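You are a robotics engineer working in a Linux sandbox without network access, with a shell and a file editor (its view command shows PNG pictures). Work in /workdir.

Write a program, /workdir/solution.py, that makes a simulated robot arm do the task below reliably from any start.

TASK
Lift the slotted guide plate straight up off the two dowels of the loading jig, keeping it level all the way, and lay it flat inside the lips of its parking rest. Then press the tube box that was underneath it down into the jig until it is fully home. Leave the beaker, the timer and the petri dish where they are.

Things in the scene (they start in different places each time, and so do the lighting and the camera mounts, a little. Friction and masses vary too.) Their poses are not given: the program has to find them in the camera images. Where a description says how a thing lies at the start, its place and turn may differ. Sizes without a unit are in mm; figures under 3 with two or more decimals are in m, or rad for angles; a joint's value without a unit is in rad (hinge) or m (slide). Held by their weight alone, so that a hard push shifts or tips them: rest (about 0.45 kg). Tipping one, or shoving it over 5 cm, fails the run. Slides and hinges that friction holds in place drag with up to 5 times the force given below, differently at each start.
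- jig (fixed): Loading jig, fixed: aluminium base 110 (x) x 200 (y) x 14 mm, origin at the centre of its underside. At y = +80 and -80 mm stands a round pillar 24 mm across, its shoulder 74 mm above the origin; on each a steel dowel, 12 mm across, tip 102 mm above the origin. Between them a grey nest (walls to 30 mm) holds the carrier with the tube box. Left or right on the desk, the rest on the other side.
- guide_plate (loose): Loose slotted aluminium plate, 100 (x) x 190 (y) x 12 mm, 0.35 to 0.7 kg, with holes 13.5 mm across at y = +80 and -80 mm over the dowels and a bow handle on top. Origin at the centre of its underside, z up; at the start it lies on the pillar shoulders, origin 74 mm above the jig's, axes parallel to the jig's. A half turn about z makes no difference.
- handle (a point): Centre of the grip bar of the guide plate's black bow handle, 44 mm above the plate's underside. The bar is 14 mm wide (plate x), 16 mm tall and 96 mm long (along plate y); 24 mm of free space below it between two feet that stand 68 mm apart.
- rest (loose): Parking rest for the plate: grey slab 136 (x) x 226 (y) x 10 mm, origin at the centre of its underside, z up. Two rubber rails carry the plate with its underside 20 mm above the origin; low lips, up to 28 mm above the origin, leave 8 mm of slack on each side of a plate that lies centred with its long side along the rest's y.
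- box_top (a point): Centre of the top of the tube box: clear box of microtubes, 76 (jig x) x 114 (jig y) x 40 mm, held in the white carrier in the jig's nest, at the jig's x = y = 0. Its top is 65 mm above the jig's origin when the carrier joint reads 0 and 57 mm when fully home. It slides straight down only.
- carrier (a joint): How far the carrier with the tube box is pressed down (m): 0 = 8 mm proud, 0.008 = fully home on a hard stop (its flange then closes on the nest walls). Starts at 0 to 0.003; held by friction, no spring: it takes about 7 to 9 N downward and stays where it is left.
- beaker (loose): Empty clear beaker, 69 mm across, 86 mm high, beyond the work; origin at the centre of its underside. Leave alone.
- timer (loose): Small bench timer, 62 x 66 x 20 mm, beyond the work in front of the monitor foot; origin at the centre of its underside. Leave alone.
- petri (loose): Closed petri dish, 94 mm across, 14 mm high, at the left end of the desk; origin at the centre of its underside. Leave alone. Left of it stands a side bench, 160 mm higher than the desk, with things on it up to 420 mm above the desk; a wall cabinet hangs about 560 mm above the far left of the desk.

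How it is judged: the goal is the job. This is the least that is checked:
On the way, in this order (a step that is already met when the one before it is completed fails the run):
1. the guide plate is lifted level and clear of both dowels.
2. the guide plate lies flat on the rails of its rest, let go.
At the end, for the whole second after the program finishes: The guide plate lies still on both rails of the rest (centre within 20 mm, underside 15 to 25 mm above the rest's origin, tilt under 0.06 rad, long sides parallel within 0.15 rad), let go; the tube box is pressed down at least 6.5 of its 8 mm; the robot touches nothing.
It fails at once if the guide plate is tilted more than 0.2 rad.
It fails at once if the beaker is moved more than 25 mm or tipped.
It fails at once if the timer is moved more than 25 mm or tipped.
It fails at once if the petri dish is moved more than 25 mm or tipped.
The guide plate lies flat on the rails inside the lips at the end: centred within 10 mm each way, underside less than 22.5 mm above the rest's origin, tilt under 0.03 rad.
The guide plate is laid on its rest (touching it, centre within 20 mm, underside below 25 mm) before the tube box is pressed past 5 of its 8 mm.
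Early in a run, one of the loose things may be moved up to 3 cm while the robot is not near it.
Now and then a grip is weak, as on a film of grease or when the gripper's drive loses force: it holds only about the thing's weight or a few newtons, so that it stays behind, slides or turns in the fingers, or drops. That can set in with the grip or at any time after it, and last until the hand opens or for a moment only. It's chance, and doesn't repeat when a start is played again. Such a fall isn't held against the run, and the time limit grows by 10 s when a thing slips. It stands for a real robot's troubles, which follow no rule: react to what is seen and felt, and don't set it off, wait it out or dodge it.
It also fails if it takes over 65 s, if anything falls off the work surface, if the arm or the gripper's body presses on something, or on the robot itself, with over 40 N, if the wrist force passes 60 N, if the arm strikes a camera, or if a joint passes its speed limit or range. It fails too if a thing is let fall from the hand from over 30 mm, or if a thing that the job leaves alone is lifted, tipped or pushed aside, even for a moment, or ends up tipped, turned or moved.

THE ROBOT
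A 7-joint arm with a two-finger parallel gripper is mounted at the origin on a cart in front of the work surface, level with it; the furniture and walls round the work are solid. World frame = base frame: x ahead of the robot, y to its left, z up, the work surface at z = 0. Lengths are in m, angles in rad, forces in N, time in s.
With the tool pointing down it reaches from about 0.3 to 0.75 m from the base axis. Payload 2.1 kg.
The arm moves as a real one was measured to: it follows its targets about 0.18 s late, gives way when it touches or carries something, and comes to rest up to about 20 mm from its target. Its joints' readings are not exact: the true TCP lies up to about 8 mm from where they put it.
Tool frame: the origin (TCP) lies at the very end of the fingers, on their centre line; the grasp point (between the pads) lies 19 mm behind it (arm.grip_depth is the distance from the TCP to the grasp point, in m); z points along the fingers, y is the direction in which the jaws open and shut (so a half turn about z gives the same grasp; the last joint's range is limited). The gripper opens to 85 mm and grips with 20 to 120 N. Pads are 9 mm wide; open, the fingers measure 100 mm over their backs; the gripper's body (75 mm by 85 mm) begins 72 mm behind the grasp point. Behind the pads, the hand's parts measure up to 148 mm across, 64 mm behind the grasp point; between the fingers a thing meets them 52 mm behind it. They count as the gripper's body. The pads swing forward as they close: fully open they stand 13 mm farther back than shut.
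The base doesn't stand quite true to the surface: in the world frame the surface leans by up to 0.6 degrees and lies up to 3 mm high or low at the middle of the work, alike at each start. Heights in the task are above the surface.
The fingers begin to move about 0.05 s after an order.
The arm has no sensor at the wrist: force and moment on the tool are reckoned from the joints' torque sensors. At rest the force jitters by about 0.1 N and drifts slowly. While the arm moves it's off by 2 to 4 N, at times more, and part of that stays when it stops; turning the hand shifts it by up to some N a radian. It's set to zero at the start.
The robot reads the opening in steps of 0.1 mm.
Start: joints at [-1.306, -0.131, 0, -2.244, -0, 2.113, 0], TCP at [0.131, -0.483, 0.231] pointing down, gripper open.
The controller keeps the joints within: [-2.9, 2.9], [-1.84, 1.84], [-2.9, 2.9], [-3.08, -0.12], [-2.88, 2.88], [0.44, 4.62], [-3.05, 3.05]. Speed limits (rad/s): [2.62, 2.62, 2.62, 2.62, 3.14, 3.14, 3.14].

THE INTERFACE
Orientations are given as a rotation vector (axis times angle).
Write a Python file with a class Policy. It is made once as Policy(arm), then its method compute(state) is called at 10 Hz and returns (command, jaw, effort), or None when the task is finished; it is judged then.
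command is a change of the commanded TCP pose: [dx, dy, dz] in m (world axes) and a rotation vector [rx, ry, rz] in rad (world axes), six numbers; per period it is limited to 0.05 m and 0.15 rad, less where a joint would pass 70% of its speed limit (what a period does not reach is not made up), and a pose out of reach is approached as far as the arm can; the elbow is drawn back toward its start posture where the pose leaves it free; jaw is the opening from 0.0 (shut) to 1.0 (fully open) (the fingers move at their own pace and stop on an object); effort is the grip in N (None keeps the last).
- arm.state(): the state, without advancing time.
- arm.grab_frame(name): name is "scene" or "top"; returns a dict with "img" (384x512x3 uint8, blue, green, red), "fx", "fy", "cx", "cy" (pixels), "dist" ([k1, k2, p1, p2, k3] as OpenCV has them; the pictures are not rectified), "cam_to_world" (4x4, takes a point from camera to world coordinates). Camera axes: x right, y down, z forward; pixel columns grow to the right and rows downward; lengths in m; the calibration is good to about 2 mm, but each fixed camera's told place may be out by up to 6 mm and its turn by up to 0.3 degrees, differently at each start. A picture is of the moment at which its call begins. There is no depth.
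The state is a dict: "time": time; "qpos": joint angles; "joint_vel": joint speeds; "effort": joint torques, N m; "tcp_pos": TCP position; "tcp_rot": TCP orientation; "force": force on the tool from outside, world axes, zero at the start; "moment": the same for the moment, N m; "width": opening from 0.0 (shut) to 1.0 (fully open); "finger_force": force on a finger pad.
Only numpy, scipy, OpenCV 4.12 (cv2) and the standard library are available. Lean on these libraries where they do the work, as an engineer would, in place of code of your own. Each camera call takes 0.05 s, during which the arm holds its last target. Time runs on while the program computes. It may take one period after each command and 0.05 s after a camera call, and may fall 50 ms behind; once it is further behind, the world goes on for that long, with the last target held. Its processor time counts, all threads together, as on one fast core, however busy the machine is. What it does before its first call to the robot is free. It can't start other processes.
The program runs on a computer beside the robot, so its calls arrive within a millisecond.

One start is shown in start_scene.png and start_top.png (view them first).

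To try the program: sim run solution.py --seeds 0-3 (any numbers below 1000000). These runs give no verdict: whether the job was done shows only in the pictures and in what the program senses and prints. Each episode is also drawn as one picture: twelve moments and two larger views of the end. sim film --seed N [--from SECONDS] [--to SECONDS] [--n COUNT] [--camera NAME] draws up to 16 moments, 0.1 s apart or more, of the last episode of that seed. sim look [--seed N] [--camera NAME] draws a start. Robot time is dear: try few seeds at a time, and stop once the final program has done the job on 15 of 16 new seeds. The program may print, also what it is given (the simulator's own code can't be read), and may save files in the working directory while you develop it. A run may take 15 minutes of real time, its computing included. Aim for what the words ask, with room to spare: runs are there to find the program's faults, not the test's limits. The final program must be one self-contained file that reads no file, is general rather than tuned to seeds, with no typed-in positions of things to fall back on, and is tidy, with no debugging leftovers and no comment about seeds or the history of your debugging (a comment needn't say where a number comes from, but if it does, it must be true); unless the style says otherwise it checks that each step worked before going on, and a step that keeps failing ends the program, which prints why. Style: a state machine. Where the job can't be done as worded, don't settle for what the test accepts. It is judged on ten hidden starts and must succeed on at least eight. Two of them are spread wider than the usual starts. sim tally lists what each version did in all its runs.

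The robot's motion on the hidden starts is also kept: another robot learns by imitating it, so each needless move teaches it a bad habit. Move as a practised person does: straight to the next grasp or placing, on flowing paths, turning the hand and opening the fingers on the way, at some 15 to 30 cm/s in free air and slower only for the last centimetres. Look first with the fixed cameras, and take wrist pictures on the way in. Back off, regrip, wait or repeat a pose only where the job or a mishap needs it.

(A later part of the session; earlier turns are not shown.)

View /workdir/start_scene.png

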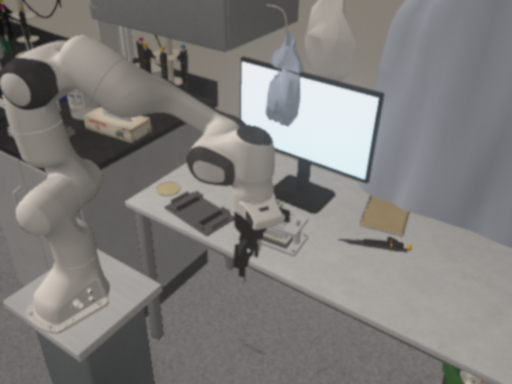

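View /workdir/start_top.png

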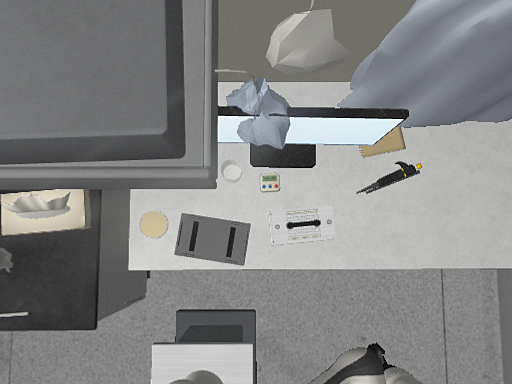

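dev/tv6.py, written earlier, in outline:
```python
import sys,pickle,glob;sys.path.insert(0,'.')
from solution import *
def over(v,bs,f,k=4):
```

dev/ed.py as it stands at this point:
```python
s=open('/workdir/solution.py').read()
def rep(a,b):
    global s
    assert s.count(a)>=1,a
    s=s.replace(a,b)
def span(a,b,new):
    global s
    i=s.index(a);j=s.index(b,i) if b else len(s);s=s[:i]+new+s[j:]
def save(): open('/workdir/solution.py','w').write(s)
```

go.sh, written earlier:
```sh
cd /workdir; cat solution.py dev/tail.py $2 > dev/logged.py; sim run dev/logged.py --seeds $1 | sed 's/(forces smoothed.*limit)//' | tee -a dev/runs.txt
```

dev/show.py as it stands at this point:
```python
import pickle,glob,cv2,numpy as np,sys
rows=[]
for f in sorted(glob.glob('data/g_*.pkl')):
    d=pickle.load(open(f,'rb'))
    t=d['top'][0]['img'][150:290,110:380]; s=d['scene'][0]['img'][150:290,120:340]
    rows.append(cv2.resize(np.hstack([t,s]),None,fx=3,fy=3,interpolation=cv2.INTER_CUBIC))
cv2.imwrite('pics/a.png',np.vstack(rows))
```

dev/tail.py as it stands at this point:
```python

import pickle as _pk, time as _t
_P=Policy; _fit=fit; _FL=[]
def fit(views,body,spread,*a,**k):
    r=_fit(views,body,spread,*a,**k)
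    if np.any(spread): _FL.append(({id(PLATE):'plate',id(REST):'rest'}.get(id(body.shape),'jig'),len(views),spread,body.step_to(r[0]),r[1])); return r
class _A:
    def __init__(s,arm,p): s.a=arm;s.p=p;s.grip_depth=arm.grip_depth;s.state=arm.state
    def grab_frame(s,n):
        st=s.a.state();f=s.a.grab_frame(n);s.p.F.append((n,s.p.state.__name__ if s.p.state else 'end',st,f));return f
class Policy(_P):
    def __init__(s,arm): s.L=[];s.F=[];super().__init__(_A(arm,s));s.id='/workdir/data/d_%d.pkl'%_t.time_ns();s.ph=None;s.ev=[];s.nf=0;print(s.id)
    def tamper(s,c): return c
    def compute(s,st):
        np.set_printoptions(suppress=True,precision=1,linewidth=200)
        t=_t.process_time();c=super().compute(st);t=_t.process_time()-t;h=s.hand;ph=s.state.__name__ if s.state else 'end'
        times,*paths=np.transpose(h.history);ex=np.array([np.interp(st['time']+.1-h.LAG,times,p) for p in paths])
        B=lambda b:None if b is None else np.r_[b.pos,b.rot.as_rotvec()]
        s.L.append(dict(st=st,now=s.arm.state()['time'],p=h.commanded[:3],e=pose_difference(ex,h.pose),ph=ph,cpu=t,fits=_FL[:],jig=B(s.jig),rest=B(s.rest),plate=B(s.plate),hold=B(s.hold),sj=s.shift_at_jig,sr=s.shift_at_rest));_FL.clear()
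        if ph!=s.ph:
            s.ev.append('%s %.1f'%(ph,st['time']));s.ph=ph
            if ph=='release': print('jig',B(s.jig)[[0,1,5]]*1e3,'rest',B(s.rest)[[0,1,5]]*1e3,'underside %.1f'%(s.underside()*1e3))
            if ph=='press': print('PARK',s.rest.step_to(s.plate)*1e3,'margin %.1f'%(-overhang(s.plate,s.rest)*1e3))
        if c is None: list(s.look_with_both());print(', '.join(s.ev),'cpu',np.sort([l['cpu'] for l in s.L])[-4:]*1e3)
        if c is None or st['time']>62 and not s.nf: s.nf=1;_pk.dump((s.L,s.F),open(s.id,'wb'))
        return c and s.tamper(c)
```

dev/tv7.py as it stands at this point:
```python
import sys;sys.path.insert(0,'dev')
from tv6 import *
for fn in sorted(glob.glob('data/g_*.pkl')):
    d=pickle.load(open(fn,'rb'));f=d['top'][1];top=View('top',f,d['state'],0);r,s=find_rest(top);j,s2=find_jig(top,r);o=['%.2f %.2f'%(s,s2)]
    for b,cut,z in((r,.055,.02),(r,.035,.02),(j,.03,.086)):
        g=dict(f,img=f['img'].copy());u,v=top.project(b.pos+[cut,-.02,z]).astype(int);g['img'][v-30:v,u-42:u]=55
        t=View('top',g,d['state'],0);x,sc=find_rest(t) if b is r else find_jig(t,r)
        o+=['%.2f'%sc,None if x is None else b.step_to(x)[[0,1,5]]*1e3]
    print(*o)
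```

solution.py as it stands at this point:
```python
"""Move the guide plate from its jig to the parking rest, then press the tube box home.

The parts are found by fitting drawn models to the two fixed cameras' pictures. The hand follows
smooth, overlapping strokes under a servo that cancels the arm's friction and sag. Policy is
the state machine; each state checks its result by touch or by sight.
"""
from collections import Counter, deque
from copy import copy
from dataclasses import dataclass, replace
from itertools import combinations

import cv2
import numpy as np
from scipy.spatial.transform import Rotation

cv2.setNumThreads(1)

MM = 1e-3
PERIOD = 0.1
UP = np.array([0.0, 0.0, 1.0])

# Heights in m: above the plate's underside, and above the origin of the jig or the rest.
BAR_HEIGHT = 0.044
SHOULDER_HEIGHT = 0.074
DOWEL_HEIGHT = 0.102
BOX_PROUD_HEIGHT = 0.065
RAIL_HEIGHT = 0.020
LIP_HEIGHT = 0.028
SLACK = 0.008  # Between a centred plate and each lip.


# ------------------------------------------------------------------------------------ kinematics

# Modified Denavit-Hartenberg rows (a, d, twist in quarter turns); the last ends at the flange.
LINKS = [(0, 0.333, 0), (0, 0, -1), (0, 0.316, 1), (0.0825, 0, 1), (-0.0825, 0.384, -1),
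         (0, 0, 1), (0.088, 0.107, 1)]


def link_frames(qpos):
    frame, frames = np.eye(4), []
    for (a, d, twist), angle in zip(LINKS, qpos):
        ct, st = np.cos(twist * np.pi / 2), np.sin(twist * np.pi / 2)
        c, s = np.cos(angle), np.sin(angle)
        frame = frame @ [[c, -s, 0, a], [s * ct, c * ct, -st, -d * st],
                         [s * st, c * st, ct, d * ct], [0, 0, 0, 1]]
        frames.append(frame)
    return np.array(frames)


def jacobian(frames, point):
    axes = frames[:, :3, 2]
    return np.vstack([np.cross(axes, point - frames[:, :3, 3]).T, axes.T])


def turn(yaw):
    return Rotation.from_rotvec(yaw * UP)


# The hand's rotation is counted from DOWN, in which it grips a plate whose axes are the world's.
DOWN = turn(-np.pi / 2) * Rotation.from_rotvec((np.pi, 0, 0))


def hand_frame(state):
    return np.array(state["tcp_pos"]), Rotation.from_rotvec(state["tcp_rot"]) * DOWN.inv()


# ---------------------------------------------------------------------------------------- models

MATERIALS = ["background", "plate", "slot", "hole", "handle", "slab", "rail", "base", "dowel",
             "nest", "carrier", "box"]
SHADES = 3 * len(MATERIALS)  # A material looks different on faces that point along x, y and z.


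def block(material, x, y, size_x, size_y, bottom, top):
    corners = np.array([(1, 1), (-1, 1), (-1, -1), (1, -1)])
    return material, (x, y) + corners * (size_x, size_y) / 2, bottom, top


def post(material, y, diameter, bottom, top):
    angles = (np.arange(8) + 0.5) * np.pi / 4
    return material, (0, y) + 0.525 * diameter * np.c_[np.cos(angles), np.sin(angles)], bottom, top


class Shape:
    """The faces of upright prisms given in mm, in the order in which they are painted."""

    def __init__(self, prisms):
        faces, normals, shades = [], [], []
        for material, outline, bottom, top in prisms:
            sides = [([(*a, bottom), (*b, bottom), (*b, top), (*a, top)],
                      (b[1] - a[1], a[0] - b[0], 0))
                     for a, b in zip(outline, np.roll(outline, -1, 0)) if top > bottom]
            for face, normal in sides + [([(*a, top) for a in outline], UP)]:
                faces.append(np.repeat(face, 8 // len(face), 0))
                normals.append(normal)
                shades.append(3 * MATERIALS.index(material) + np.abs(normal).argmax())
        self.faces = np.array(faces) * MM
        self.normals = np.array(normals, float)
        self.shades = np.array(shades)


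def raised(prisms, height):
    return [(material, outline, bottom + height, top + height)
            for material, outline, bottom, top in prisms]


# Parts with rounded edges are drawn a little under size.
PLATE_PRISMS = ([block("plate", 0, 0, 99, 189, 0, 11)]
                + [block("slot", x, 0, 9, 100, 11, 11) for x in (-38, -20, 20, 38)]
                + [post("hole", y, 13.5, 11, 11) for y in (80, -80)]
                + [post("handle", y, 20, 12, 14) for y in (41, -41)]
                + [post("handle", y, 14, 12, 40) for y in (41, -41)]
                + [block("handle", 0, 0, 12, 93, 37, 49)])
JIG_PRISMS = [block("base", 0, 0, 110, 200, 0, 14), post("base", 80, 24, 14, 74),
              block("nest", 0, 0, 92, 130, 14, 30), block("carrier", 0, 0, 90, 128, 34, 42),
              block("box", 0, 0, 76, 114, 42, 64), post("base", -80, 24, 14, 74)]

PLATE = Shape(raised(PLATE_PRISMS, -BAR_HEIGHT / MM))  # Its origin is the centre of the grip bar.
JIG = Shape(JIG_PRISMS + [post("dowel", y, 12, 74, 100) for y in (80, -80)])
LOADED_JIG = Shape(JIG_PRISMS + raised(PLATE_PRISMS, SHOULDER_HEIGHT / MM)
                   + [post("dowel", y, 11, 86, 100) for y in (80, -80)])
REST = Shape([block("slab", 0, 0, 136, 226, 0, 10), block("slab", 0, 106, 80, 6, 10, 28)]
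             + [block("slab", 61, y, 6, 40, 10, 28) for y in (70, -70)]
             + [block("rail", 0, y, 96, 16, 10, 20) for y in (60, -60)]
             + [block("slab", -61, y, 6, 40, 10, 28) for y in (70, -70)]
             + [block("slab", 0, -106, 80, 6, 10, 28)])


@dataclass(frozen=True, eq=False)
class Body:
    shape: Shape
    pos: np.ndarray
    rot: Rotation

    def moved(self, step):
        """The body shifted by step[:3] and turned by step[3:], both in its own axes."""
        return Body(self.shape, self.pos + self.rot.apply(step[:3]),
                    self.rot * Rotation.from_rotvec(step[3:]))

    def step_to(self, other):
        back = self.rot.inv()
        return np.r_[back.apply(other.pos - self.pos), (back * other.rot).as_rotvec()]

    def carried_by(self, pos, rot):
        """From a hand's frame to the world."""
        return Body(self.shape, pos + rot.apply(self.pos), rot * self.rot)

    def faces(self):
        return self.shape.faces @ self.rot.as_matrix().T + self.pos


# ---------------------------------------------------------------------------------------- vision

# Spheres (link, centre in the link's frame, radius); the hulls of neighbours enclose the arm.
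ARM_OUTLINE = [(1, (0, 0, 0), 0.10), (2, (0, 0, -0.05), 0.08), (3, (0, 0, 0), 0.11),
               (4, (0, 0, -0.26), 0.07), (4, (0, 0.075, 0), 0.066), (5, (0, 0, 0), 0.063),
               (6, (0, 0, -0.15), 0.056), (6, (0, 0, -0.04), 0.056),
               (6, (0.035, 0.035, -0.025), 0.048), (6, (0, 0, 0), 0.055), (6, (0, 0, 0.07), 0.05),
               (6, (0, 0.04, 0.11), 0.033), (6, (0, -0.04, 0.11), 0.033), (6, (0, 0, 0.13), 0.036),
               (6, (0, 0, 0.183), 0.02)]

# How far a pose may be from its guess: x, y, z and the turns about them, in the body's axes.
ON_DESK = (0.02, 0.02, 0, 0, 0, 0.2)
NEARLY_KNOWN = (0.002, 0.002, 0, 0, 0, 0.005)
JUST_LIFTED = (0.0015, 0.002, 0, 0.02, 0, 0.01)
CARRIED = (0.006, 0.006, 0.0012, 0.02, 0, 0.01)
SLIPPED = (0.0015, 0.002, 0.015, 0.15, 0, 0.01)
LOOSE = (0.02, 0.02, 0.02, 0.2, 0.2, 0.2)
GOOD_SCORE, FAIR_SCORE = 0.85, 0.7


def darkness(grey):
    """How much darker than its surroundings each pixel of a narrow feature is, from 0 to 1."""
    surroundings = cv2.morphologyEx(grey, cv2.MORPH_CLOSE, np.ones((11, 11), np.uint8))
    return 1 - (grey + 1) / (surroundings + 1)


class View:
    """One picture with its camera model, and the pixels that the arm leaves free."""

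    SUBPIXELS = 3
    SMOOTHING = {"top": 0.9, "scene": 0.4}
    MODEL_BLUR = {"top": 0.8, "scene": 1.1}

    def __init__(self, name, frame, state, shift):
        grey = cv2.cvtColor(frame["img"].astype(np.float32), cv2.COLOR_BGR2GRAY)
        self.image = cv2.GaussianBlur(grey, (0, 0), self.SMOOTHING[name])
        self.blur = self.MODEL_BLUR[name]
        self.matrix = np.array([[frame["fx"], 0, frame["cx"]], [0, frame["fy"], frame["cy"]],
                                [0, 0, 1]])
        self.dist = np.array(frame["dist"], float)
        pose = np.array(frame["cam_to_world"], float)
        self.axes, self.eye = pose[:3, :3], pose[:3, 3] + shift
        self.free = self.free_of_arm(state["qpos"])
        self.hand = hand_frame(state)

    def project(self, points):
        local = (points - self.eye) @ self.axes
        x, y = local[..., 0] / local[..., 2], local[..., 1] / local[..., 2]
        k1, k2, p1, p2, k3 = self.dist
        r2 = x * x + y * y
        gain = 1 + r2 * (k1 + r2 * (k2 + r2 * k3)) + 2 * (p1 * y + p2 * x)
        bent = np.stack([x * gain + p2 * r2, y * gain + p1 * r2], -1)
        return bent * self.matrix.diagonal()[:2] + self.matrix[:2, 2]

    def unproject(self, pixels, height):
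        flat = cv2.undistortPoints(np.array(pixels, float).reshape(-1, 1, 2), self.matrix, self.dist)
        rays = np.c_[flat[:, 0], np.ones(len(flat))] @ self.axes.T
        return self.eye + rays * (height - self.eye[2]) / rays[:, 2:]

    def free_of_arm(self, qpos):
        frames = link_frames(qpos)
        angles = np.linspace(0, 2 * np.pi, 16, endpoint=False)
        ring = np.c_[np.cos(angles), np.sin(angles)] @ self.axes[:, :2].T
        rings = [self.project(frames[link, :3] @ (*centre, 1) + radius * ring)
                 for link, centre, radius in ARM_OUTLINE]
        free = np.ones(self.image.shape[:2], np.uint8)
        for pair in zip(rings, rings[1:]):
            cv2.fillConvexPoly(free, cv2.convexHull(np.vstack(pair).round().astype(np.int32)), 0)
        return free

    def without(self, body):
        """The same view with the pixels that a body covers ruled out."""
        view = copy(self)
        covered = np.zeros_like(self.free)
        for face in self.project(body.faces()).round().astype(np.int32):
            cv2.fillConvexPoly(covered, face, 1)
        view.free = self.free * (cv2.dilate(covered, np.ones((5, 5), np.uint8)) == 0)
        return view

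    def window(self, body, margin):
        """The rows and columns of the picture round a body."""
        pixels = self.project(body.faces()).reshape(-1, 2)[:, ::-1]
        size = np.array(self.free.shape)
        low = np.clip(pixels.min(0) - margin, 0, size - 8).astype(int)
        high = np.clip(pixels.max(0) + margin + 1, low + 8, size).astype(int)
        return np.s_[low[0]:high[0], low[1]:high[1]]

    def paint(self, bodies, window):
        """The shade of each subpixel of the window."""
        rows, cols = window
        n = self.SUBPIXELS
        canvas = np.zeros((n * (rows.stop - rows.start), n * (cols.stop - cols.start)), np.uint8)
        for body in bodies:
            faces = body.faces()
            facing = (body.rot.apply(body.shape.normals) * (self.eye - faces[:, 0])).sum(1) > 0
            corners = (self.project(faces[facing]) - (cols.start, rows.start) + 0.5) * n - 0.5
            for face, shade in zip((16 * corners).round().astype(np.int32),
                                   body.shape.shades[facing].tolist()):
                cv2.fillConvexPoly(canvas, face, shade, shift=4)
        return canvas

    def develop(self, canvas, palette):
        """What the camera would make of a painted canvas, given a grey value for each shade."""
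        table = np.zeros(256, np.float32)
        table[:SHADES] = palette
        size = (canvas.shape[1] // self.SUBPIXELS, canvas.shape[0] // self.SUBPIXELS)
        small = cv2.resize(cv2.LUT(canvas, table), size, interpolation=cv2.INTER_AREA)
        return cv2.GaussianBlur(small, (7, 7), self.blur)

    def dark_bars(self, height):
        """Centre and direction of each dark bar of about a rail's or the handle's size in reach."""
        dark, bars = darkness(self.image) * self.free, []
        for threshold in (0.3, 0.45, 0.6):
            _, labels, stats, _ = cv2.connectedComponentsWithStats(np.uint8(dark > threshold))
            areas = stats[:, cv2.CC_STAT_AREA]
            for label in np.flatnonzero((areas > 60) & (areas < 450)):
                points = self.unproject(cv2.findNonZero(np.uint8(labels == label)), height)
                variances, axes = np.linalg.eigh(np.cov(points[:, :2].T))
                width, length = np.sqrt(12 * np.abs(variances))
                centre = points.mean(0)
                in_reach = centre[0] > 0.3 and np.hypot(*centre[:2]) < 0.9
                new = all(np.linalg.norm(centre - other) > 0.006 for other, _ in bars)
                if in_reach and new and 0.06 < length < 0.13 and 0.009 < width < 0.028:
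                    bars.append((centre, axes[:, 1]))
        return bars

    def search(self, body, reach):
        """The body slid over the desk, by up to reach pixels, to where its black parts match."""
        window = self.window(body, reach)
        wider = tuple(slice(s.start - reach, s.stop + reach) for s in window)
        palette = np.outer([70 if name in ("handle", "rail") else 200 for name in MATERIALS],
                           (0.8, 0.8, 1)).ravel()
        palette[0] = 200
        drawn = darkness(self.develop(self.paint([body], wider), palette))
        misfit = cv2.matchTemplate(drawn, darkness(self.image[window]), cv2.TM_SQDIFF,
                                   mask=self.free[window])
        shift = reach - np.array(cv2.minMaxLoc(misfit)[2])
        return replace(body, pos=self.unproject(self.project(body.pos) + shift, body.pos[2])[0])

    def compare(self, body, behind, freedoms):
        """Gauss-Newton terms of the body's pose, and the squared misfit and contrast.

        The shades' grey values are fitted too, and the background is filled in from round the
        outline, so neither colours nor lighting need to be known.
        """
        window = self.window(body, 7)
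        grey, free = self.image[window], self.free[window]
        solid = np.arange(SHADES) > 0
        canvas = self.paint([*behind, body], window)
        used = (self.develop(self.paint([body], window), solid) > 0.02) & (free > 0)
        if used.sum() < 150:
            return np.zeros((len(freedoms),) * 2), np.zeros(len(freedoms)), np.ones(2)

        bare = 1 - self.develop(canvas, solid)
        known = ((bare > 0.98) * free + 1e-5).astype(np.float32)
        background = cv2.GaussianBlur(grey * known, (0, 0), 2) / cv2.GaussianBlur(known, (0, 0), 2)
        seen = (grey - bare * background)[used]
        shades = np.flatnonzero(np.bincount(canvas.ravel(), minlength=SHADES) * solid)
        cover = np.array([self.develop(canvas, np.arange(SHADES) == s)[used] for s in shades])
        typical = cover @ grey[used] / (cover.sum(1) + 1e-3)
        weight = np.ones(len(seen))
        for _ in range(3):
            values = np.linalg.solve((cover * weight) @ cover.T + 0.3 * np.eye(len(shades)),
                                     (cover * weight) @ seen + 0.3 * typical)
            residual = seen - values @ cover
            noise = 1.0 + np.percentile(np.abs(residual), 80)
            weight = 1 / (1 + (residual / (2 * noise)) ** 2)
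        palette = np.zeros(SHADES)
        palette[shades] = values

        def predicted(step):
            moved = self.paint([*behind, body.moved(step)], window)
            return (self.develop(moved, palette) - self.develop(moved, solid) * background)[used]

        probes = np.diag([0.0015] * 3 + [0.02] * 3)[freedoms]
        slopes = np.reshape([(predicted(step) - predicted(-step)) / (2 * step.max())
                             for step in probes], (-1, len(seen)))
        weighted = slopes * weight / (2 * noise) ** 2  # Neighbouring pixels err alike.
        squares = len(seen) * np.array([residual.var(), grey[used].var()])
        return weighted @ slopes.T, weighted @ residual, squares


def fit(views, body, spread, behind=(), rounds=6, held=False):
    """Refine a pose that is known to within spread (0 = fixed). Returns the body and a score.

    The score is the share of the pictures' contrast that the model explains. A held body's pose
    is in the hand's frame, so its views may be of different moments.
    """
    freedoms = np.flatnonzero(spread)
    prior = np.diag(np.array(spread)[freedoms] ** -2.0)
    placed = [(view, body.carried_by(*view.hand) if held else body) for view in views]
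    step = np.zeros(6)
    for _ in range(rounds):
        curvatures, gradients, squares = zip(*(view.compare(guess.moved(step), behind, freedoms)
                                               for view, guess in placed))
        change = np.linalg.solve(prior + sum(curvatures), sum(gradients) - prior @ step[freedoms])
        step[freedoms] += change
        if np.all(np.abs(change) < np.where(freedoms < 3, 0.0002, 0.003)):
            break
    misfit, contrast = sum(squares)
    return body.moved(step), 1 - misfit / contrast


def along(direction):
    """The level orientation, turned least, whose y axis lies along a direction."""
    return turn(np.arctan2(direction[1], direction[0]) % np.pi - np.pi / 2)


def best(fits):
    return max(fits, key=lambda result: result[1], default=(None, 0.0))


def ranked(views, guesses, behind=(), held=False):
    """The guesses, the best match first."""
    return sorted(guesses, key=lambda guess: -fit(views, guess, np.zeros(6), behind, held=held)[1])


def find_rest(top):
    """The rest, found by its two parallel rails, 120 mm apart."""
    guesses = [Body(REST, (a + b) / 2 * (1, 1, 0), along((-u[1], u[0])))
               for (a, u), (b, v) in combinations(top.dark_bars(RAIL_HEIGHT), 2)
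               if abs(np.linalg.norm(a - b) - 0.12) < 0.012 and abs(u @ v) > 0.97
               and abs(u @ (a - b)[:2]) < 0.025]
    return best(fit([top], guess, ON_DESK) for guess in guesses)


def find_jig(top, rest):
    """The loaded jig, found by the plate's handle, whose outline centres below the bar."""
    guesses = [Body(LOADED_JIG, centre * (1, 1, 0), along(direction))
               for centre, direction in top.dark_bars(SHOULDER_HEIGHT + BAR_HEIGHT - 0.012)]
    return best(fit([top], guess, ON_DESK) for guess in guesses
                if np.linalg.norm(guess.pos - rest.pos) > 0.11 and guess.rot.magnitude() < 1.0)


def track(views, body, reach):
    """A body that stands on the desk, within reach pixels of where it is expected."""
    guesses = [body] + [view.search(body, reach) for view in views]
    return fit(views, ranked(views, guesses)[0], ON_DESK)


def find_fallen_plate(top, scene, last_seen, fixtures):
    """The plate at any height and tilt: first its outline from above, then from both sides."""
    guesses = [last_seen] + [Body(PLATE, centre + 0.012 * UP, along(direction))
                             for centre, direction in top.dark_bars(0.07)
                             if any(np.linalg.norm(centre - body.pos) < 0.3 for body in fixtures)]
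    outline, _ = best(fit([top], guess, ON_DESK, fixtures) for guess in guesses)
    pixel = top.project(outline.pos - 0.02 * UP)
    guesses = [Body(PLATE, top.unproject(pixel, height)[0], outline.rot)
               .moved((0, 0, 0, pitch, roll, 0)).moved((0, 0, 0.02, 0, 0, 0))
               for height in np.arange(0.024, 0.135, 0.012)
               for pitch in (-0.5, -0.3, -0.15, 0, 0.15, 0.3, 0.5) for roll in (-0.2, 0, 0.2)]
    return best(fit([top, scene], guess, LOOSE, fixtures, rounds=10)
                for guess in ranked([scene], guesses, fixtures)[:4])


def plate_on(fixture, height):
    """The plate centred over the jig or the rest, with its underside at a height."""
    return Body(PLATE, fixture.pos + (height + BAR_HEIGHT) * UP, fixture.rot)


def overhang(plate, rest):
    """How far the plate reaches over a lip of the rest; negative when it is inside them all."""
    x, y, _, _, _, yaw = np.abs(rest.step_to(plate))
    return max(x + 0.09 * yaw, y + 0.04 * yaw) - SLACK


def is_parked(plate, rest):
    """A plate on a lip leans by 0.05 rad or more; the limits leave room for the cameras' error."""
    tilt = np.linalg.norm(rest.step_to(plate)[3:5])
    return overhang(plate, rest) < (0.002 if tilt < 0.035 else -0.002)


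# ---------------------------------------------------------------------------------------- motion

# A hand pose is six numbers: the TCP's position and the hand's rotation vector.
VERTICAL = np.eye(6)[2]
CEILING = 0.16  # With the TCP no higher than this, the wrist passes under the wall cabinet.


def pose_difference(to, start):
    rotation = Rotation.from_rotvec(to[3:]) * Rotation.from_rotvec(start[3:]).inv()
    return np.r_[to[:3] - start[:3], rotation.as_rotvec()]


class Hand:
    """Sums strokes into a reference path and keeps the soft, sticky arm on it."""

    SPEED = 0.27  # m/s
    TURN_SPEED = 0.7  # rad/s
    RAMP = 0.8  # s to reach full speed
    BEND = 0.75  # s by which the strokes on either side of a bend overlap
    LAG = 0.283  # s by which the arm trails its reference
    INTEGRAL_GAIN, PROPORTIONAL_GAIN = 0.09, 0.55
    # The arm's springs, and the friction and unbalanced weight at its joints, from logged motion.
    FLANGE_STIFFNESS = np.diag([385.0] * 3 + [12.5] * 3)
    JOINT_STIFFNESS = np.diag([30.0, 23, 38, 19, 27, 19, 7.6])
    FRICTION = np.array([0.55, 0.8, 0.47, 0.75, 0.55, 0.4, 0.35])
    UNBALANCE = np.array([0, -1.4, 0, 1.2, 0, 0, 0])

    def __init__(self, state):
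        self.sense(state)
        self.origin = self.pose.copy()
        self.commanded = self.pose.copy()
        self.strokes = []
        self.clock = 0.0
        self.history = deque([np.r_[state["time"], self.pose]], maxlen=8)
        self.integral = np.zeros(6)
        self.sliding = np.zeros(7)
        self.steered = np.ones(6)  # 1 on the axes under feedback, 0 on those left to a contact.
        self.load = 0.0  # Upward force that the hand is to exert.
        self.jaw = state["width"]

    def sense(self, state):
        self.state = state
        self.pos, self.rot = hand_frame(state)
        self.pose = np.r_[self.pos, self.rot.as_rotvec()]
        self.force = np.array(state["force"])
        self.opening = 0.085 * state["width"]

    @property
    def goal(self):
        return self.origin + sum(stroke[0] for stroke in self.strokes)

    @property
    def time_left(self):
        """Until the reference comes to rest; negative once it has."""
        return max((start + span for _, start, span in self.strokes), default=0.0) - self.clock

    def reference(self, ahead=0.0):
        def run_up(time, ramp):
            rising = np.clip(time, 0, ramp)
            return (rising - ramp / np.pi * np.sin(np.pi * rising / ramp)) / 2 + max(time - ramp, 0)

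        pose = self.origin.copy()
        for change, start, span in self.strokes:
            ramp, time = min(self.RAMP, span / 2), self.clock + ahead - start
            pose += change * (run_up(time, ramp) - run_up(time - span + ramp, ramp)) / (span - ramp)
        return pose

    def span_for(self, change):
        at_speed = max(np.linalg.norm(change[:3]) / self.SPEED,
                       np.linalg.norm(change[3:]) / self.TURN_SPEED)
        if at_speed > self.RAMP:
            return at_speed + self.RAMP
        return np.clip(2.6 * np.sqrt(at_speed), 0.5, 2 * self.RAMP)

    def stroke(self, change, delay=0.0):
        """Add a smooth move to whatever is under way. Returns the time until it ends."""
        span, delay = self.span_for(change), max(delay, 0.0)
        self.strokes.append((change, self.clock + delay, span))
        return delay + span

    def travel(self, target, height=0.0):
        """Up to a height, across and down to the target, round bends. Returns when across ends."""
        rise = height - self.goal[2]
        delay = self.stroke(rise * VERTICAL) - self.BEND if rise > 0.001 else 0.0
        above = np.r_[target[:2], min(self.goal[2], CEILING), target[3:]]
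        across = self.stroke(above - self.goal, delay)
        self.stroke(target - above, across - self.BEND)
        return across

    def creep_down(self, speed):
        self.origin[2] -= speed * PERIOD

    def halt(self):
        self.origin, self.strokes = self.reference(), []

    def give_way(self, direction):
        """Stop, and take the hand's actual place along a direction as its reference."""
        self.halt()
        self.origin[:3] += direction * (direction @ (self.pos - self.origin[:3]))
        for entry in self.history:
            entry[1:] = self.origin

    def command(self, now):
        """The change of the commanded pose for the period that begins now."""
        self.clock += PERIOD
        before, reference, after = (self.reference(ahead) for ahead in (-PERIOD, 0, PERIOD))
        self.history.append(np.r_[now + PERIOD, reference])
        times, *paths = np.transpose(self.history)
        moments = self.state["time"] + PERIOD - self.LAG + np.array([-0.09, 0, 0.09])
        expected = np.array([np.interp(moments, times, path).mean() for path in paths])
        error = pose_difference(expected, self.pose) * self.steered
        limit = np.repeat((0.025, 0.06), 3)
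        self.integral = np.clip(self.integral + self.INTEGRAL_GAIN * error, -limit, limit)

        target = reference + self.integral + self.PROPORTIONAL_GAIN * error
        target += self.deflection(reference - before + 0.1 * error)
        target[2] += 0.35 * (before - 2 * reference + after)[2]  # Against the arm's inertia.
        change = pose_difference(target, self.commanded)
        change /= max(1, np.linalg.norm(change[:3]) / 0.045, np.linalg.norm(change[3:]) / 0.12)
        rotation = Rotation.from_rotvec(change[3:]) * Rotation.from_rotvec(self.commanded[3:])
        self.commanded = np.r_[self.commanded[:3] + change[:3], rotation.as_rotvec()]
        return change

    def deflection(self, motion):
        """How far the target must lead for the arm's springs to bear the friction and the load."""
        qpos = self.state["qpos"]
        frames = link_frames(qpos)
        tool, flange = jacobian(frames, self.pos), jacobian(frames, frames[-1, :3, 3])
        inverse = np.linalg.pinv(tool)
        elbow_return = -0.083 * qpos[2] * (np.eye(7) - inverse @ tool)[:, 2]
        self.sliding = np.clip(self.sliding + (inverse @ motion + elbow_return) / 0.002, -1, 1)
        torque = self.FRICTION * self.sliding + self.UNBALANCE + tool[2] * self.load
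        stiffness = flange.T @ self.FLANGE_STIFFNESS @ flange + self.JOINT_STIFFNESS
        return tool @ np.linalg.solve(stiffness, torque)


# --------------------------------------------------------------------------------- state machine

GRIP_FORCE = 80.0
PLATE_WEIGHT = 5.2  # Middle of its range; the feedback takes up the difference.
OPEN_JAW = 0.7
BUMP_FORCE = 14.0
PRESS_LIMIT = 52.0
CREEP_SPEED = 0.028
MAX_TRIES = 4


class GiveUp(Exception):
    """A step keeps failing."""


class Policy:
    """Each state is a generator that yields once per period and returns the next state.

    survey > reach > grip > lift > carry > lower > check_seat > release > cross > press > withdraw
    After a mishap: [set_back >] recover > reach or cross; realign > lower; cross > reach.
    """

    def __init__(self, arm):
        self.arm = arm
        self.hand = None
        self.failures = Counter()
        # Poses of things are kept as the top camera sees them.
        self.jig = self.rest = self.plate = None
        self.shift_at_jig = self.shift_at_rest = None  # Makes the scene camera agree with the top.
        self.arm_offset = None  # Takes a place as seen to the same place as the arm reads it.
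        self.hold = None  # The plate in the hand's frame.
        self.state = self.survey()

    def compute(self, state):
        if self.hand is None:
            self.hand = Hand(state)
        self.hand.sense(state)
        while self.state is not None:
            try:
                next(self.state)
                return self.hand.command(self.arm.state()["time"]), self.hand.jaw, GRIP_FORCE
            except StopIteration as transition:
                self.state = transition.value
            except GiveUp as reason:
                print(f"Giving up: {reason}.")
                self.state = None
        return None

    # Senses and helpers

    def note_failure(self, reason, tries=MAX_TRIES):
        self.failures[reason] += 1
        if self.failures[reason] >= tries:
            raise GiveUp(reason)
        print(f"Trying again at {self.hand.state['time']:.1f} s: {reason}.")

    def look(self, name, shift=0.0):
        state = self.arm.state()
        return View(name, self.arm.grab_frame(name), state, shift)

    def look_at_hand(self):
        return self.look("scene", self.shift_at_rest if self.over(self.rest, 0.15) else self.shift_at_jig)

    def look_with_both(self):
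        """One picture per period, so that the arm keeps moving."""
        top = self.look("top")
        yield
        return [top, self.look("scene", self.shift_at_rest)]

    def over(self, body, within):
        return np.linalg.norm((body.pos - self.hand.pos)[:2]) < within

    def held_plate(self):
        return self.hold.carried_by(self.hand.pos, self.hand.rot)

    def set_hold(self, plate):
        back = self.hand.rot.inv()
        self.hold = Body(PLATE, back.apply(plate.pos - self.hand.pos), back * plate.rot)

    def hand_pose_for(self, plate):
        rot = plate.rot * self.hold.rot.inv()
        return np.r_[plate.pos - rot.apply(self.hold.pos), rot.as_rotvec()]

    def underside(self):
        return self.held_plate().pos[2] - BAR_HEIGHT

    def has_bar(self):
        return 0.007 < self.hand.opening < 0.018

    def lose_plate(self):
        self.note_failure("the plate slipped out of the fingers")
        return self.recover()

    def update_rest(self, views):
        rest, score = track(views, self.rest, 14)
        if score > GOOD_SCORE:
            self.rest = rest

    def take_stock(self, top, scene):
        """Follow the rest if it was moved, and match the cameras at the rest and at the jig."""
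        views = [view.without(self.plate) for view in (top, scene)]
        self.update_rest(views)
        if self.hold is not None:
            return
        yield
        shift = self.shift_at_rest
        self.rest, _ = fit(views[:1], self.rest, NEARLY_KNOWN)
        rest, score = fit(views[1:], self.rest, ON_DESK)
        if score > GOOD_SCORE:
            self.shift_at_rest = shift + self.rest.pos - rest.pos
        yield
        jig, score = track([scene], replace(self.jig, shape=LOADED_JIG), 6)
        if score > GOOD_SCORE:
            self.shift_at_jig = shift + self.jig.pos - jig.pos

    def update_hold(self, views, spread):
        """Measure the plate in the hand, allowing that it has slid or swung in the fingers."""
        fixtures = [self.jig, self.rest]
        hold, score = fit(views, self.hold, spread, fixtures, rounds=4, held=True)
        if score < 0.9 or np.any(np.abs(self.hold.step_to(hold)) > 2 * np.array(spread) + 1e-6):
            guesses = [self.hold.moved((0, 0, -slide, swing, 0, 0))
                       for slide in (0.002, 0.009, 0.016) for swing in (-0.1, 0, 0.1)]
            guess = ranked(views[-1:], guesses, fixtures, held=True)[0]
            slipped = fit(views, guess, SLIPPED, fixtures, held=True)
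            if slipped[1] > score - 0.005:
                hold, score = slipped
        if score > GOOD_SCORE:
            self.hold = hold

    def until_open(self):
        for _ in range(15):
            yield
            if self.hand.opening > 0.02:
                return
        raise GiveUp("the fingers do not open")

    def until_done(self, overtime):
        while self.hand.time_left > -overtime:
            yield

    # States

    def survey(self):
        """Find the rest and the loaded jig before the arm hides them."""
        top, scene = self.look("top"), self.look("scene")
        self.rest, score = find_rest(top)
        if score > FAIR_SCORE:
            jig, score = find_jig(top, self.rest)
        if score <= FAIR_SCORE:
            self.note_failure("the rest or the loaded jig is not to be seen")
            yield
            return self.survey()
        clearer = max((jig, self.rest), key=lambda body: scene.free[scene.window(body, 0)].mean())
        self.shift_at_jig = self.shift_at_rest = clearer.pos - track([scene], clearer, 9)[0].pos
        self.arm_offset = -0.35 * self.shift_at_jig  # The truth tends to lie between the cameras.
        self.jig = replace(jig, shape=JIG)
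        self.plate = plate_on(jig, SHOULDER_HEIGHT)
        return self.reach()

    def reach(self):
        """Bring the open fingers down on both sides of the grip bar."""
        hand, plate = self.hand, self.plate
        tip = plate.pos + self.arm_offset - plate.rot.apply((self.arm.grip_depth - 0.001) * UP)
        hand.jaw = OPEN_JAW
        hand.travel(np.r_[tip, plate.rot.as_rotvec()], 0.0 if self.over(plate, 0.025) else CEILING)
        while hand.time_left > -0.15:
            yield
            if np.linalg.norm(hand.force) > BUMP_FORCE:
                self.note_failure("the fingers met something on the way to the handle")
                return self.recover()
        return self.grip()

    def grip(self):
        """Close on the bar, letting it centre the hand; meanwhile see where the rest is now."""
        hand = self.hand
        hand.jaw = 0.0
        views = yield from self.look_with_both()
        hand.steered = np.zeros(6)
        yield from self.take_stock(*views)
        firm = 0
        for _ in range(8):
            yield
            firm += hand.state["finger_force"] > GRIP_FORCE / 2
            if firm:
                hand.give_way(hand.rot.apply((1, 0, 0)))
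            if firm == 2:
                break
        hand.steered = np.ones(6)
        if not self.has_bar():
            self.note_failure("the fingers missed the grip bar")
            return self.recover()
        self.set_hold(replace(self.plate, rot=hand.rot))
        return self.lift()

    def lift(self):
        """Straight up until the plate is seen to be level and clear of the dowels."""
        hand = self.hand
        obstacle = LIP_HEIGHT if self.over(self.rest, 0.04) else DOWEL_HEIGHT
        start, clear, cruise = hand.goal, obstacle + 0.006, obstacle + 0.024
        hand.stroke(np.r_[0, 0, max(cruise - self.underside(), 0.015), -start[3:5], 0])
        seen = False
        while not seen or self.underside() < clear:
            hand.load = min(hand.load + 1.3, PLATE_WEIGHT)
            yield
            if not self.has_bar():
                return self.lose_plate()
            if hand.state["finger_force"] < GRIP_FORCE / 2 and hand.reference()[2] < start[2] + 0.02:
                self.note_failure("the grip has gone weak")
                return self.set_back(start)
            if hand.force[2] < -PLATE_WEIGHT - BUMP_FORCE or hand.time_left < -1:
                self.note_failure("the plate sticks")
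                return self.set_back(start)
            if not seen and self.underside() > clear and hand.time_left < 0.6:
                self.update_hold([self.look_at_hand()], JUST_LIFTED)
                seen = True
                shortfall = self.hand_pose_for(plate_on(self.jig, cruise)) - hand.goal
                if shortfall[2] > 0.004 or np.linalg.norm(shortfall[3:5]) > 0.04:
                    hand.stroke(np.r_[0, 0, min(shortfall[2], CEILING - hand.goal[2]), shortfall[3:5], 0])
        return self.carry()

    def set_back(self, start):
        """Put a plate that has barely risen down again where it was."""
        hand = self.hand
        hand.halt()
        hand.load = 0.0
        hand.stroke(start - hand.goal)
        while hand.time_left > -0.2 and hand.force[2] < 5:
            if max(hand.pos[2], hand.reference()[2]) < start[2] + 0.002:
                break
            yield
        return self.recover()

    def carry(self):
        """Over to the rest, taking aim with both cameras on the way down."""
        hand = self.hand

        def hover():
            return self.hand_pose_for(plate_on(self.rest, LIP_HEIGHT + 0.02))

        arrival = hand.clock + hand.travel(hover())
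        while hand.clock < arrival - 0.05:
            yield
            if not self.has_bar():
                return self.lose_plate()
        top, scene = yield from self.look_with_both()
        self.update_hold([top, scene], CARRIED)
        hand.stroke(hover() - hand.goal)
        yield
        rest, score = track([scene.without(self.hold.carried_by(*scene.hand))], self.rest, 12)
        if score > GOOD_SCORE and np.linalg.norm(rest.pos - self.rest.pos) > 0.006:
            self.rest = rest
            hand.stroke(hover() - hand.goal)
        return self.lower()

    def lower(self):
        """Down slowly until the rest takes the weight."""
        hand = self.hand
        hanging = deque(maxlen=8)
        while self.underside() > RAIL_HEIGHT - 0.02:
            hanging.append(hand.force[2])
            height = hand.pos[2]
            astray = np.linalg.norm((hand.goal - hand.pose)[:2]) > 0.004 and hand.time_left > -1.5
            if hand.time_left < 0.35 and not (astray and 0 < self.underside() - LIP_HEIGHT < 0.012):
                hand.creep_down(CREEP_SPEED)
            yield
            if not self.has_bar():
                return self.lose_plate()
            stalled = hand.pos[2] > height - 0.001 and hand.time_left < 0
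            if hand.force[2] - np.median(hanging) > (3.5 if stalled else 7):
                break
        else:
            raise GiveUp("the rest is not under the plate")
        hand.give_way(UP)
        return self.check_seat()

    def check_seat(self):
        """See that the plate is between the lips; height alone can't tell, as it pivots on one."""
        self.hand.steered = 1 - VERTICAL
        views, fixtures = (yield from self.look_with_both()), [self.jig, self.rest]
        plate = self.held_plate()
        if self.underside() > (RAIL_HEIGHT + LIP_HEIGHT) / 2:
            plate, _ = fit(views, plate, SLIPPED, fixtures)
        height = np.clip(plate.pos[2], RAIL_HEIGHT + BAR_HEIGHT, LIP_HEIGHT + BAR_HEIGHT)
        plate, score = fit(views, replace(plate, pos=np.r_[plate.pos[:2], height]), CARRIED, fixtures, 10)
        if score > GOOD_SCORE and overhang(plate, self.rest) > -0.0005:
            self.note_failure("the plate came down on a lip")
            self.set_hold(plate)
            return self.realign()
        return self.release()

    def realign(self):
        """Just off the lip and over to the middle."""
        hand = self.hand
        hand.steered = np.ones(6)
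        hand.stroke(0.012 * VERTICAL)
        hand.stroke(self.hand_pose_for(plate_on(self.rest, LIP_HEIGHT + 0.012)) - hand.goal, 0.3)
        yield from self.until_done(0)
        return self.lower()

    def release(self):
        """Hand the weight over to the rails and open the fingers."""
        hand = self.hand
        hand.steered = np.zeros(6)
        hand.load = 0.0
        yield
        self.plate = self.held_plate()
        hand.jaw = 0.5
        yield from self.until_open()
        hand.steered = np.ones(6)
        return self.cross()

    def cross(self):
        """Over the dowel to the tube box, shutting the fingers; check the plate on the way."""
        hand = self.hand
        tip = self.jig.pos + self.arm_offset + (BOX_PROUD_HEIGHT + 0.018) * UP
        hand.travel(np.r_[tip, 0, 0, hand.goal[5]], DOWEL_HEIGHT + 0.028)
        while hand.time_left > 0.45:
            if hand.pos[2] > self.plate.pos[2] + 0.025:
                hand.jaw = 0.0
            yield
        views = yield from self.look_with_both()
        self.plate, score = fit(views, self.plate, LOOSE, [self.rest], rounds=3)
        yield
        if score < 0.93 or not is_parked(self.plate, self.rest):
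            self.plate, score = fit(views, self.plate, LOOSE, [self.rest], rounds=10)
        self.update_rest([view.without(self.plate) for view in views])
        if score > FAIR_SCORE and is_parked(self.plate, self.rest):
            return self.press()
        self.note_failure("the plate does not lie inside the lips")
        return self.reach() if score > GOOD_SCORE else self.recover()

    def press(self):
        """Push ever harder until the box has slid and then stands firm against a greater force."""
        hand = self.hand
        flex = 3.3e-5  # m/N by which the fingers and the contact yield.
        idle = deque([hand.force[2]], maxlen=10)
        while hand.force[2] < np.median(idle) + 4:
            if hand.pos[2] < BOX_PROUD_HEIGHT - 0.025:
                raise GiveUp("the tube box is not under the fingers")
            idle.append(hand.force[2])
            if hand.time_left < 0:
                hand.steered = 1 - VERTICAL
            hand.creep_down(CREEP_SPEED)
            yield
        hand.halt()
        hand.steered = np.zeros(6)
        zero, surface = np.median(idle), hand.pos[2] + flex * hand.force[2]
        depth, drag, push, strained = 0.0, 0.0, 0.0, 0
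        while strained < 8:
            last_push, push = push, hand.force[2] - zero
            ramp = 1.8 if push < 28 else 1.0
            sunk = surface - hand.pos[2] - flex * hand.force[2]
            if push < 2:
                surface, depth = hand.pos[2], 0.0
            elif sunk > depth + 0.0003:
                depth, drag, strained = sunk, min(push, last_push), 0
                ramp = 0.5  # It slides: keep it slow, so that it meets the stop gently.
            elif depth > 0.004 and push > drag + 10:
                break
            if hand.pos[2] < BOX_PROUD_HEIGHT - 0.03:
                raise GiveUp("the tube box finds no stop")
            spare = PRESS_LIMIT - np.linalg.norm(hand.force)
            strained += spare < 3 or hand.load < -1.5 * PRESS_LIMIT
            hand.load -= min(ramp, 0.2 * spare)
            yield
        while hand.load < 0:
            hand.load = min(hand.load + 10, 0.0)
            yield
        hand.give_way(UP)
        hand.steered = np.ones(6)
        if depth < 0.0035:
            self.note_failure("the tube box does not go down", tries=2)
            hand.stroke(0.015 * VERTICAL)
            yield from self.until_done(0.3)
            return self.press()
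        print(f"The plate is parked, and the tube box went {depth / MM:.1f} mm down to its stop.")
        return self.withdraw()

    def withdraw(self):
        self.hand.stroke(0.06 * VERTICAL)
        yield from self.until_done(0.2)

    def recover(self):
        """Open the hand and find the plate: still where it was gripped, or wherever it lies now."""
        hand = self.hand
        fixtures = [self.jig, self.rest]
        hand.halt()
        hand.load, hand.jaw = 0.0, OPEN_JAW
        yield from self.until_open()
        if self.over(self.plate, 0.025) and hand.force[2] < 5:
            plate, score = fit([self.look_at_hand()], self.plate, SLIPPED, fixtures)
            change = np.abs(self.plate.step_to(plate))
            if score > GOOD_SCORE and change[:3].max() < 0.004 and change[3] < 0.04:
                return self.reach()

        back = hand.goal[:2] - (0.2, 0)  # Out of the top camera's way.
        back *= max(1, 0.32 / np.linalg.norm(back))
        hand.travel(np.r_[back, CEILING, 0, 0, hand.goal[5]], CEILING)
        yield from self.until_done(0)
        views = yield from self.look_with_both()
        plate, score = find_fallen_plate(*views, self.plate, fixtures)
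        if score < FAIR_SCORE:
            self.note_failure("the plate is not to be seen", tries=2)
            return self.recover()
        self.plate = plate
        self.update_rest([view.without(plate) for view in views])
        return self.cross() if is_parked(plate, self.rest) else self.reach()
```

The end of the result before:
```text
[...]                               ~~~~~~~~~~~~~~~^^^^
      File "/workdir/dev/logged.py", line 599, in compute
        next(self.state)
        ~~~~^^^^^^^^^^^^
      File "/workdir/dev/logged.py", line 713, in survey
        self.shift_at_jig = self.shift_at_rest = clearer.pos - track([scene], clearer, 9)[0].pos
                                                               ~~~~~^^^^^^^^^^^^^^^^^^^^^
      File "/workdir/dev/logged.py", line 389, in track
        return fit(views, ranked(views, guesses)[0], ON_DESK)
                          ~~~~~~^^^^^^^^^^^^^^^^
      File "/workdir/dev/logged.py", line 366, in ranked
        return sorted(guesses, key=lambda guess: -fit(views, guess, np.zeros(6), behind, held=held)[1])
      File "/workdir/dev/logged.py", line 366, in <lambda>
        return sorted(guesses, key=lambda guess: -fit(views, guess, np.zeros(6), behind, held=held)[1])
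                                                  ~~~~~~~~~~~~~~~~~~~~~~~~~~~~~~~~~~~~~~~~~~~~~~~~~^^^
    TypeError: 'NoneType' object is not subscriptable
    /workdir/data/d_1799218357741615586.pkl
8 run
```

```bash
cd /workdir; sed -i 's/r\[1\])); return r/r[1]))\n    return r/' dev/tail.py; cat > dev/tv8.py <<'E'
import sys;sys.path.insert(0,'dev')
from tv6 import *
o=[]
for fn in sorted(glob.glob('data/g_*.pkl')):
    d=pickle.load(open(fn,'rb'));top=View('top',d['top'][1],d['state'],0);r,s=find_rest(top);k=np.percentile(top.image[::4,::4],90)
    u,v=top.project(r.pos).astype(int);c=cv2.morphologyEx(top.image,cv2.MORPH_CLOSE,np.ones((5,45),'u1'));u2,v2=top.project(np.array([.585,0,.56])).astype(int)
    o.append([top.image[v,u]/k*100,c[v2-10:v2+6,u2].min()/k*100,(top.image[v2-16:v2+8,u2]<.42*k).sum()])
print(np.array(o).T)
E
python3 dev/tv8.py; bash dev/go.sh 11
```

```text
[[ 62.6  67.6  82.3  61.4  87.4  76.4  75.3  78.0  89.1  79.5  71.9  55.7  72.6  73.7  63.0  93.3  75.3  70.0  69.9  68.5]
 [ 35.0  31.8  37.7  39.7  34.0  35.0  36.0  41.4  34.4  34.8  45.2  33.6  33.7  42.0  41.4  41.3  32.6  40.5  40.6  37.6]
 [ 10.0  12.0   9.0  10.0  11.0   9.0   9.0   9.0  12.0  11.0   1.0  12.0  11.0   5.0   6.0   9.0  11.0   9.0   7.0  11.0]]
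seed 11: ran (18.23 s, 0.08 s of it while the program computed)
  peaks : {'wrist_N': 21.03, 'joint_speed': 0.28}
  printed:
    /workdir/data/d_1799218374425009397.pkl
    jig [ 568.8 -124.2 -205.5] rest [ 464.9 -441.  -160.9] underside 21.0
    PARK [-0.8 -1.2 64.6  2.5 -9.2 -4.2] margin 6.6
    The plate is parked, and the tube box went 6.6 mm down to its stop.
    reach 0.0, grip 3.7, lift 4.3, carry 5.4, lower 7.7, check_seat 9.2, release 9.4, cross 9.7, press 12.7, withdraw 15.3, end 16.8 cpu [ 88.5 112.6 119.4 180.8]
seed 11 drawn, picture: /workdir/pics/film_44_11.png
1 run
```

```bash
cd /workdir/dev; python3 - <<'E'
from ed import *
rep("    def window(self, body, margin):",'''    def free_of_furniture(self):
        """The pixels away from broad dark things, such as the wall cabinet's front."""
        dark = np.uint8(self.image < 0.5 * np.percentile(self.image, 90))
        broad = cv2.erode(dark, np.ones((7, 17), np.uint8))
        return 1 - cv2.dilate(broad, np.ones((13, 23), np.uint8))

    def window(self, body, margin):''')
rep('''        return View(name, self.arm.grab_frame(name), state, shift)
''','''        view = View(name, self.arm.grab_frame(name), state, shift)
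        if name == "top":
            view.free *= self.open_from_above
        return view
''')
rep("        self.state = self.survey()","        self.open_from_above = 1  # A pixel mask, should furniture hide part of the work.\n        self.state = self.survey()")
rep('''not to be seen")
            yield
''','''not to be seen")
            self.open_from_above = top.free_of_furniture()
            yield
''')
save()
E
cd ..; sed -i "s/x,sc=find_rest/t.free*=t.free_of_furniture();x,sc=find_rest/" dev/tv7.py; python3 dev/tv7.py; bash dev/go.sh 12-19
```

```text
0.98 0.96 0.98 [  0.1  -0.0  -1.6] 0.98 [ -0.1   0.0  -0.7] 0.96 [  0.0   0.0   0.0]
0.97 0.96 0.97 [ -0.1  -0.0   1.5] 0.97 [ -0.0  -0.0   1.0] 0.97 [  0.0   0.0   0.6]
0.93 0.93 0.93 [ -0.7  -0.0   1.9] 0.93 [ -0.6  -0.0   2.5] 0.94 [  0.0   0.0   0.1]
0.98 0.98 0.98 [  0.0   0.0  -0.4] 0.98 [  0.1  -0.0  -0.5] 0.98 [ -0.0   0.0   0.5]
0.94 0.92 0.94 [ -0.6  -0.0   0.4] 0.94 [ -0.6   0.0   1.9] 0.93 [  0.1  -0.0  -0.3]
0.96 0.95 0.96 [ -0.3   0.0   1.9] 0.96 [ -0.3  -0.0   1.6] 0.96 [  0.1   0.1   2.0]
0.97 0.98 0.97 [ -0.1  -0.0   1.0] 0.97 [ -0.2  -0.1   2.1] 0.98 [  0.0   0.0  -0.0]
0.96 0.96 0.96 [ -0.4  -0.1   2.7] 0.96 [ -0.2  -0.1   3.1] 0.97 [ -0.0   0.1   1.3]
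0.94 0.95 0.94 [ -0.4  -0.1   2.0] 0.95 [ -0.1   0.0   2.0] 0.96 [  0.0  -0.1  -0.6]
0.95 0.97 0.96 [ -0.5  -0.0   2.7] 0.96 [ -0.7  -0.0   3.6] 0.98 [  0.0   0.0   0.4]
0.97 0.97 0.97 [  0.0  -0.1   1.0] 0.97 [  0.0  -0.1  -0.1] 0.98 [ -0.0   0.1   0.6]
0.98 0.96 0.98 [  0.2  -0.0  -1.5] 0.98 [  0.2  -0.1  -1.0] 0.97 [ -0.0  -0.0  -0.2]
0.97 0.97 0.97 [ -0.4   0.2   1.6] 0.97 [ -0.4   0.2   2.5] 0.98 [ -0.0   0.0   0.0]
0.94 0.97 0.96 [ -0.3   0.0  -0.6] 0.96 [ -0.2   0.0   0.5] 0.97 [  0.0  -0.0  -0.7]
0.94 0.96 0.98 [  0.0   0.0  -0.3] 0.98 [  0.1   0.0  -0.8] 0.97 [  0.0  -0.0   0.7]
0.92 0.96 0.93 [ -0.4   0.0   2.5] 0.93 [ -0.6  -0.2   3.4] 0.97 [  0.1   0.1  -1.0]
0.97 0.94 0.97 [ -0.2   0.0   1.3] 0.97 [ -0.4   0.1   1.1] 0.96 [  0.0  -0.2  -0.9]
0.97 0.96 0.97 [ -0.2   0.0   2.0] 0.97 [ -0.2   0.1   2.0] 0.97 [  0.0   0.0  -0.0]
0.96 0.96 0.96 [ -0.3   0.0   1.5] 0.96 [ -0.1   0.0   1.2] 0.96 [  0.0   0.0  -0.3]
0.97 0.96 0.97 [  0.1   0.0  -0.5] 0.97 [  0.2   0.1  -0.7] 0.97 [  0.0   0.0  -0.0]
seed 12: ran (17.63 s, 0.08 s of it while the program computed)
  peaks : {'wrist_N': 21.86, 'joint_speed': 0.28}
  printed:
    /workdir/data/d_1799218477357988884.pkl
    jig [ 476.  -318.7 -146.4] rest [ 471.5  -30.8 -170.8] underside 18.4
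    PARK [ -0.7  -1.5  64.1   5.2 -15.9  -3.3] margin 6.4
    The plate is parked, and the tube box went 7.8 mm down to its stop.
    reach 0.0, grip 3.1, lift 3.7, carry 4.6, lower 6.8, check_seat 8.3, release 8.5, cross 8.8, press 11.6, withdraw 14.7, end 16.2 cpu [ 59.1  69.4  73.3 153.3]
seed 13: ran (18.94 s, 0.14 s of it while the program computed)
  peaks : {'wrist_N': 22.31, 'joint_speed': 0.26}
  printed:
    /workdir/data/d_1799218477414818501.pkl
    Trying again at 3.9 s: the grip has gone weak.
    jig [ 499.6 -306.  -103.5] rest [ 560.3  -63.9 -217.1] underside 22.2
    PARK [  1.8  -1.3  65.9   0.7 -15.9  -3.4] margin 5.9
    The plate is parked, and the tube box went 6.0 mm down to its stop.
    reach 0.0, grip 3.2, lift 3.8, recover 3.9, reach 4.1, grip 4.9, lift 5.5, carry 6.4, lower 8.4, check_seat 9.8, release 10.0, cross 10.3, press 13.0, withdraw 16.0, end 17.5 cpu [ 83.   90.5 119.  249.9]
seed 14: ran (17.35 s)
  peaks : {'wrist_N': 24.42, 'joint_speed': 0.2}
  printed:
    /workdir/data/d_1799218477634216630.pkl
    jig [ 545.8 -311.3  159.8] rest [604.2 -47.6  99.5] underside 21.0
    PARK [ 0.9 -1.4 65.   1.9  6.6 -2. ] margin 6.5
    The plate is parked, and the tube box went 5.9 mm down to its stop.
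    reach 0.0, grip 3.3, lift 3.9, carry 4.8, lower 7.0, check_seat 8.3, release 8.5, cross 8.8, press 11.6, withdraw 14.4, end 15.9 cpu [ 71.9  77.1 103.1 144.9]
seed 15: ran (18.8 s, 0.05 s of it while the program computed)
  peaks : {'wrist_N': 23.44, 'joint_speed': 0.29}
  printed:
    /workdir/data/d_1799218477314623096.pkl
    jig [ 551.  -131.8 -199. ] rest [ 491.8 -477.8  -70.3] underside 23.7
    PARK [  2.9   2.5  64.4  -3.2 -15.   -2.3] margin 4.9
    The plate is parked, and the tube box went 5.7 mm down to its stop.
    reach 0.0, grip 3.6, lift 4.2, carry 5.2, lower 7.7, check_seat 9.5, release 9.7, cross 10.0, press 13.0, withdraw 15.9, end 17.4 cpu [ 75.6  89.9  99.3 157.8]
seed 16: ran (18.42 s, 0.07 s of it while the program computed)
  peaks : {'wrist_N': 23.45, 'joint_speed': 0.32}
  printed:
    /workdir/data/d_1799218508714707324.pkl
    jig [ 598.5 -339.6  -66.7] rest [467.4 -17.9 153.8] underside 17.8
    PARK [-2.2 -1.6 63.5  2.6 -9.3  3.1] margin 5.5
    The plate is parked, and the tube box went 7.8 mm down to its stop.
    reach 0.0, grip 3.5, lift 4.1, carry 5.0, lower 7.4, check_seat 8.9, release 9.1, cross 9.4, press 12.4, withdraw 15.5, end 17.0 cpu [ 68.4  80.6 107.4 202. ]
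seed 17: ran (19.47 s, 0.12 s of it while the program computed)
  peaks : {'wrist_N': 21.66, 'joint_speed': 0.29}
  printed:
    /workdir/data/d_1799218509745050656.pkl
    Trying again at 8.5 s: the plate came down on a lip.
    jig [ 455.  -172.2  -58.3] rest [ 496.3 -436.5   48.3] underside 21.1
    PARK [ -0.8   2.9  64.4   2.4 -12.3   2.2] margin 5.0
    The plate is parked, and the tube box went 5.0 mm down to its stop.
    reach 0.0, grip 3.4, lift 4.0, carry 4.8, lower 7.1, check_seat 8.4, realign 8.5, lower 9.6, check_seat 10.6, release 10.7, cross 11.1, press 13.9, withdraw 16.6, end 18.1 cpu [ 97.2 151.  210.9 251.6]
seed 18: ran (17.99 s, 0.14 s of it while the program computed)
  peaks : {'wrist_N': 22.94, 'joint_speed': 0.28}
  printed:
    /workdir/data/d_1799218514412825244.pkl
    jig [ 494.5 -352.5 -187.2] rest [533.2  30.5  33.2] underside 20.6
    PARK [ 0.5 -1.1 63.8 -0.5 -2.8  3.1] margin 6.8
    The plate is parked, and the tube box went 5.0 mm down to its stop.
    reach 0.0, grip 3.1, lift 3.7, carry 4.6, lower 7.2, check_seat 8.6, release 8.7, cross 9.1, press 12.3, withdraw 15.1, end 16.6 cpu [ 82.6 160.8 218.  243.6]
seed 19: ran (18.22 s, 0.07 s of it while the program computed)
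  peaks : {'wrist_N': 23.68, 'joint_speed': 0.27}
  printed:
    /workdir/data/d_1799218517027652149.pkl
    jig [ 529.6 -360.9 -193.8] rest [564.1 -14.3  16.8] underside 20.2
    PARK [ 4.1  0.8 64.9 -7.9 -4.   6.9] margin 3.3
    The plate is parked, and the tube box went 5.8 mm down to its stop.
    reach 0.0, grip 3.2, lift 3.8, carry 4.7, lower 7.0, check_seat 8.8, release 9.0, cross 9.3, press 12.3, withdraw 15.3, end 16.8 cpu [ 86.2  94.6  97.8 165.7]
seed 12 drawn, picture: /workdir/pics/film_52_12.png
seed 13 drawn, picture: /workdir/pics/film_52_13.png
seed 14 drawn, picture: /workdir/pics/film_52_14.png
seed 15 drawn, picture: /workdir/pics/film_52_15.png
seed 16 drawn, picture: /workdir/pics/film_52_16.png
seed 17 drawn, picture: /workdir/pics/film_52_17.png
seed 18 drawn, picture: /workdir/pics/film_52_18.png
seed 19 drawn, picture: /workdir/pics/film_52_19.png
8 run
```

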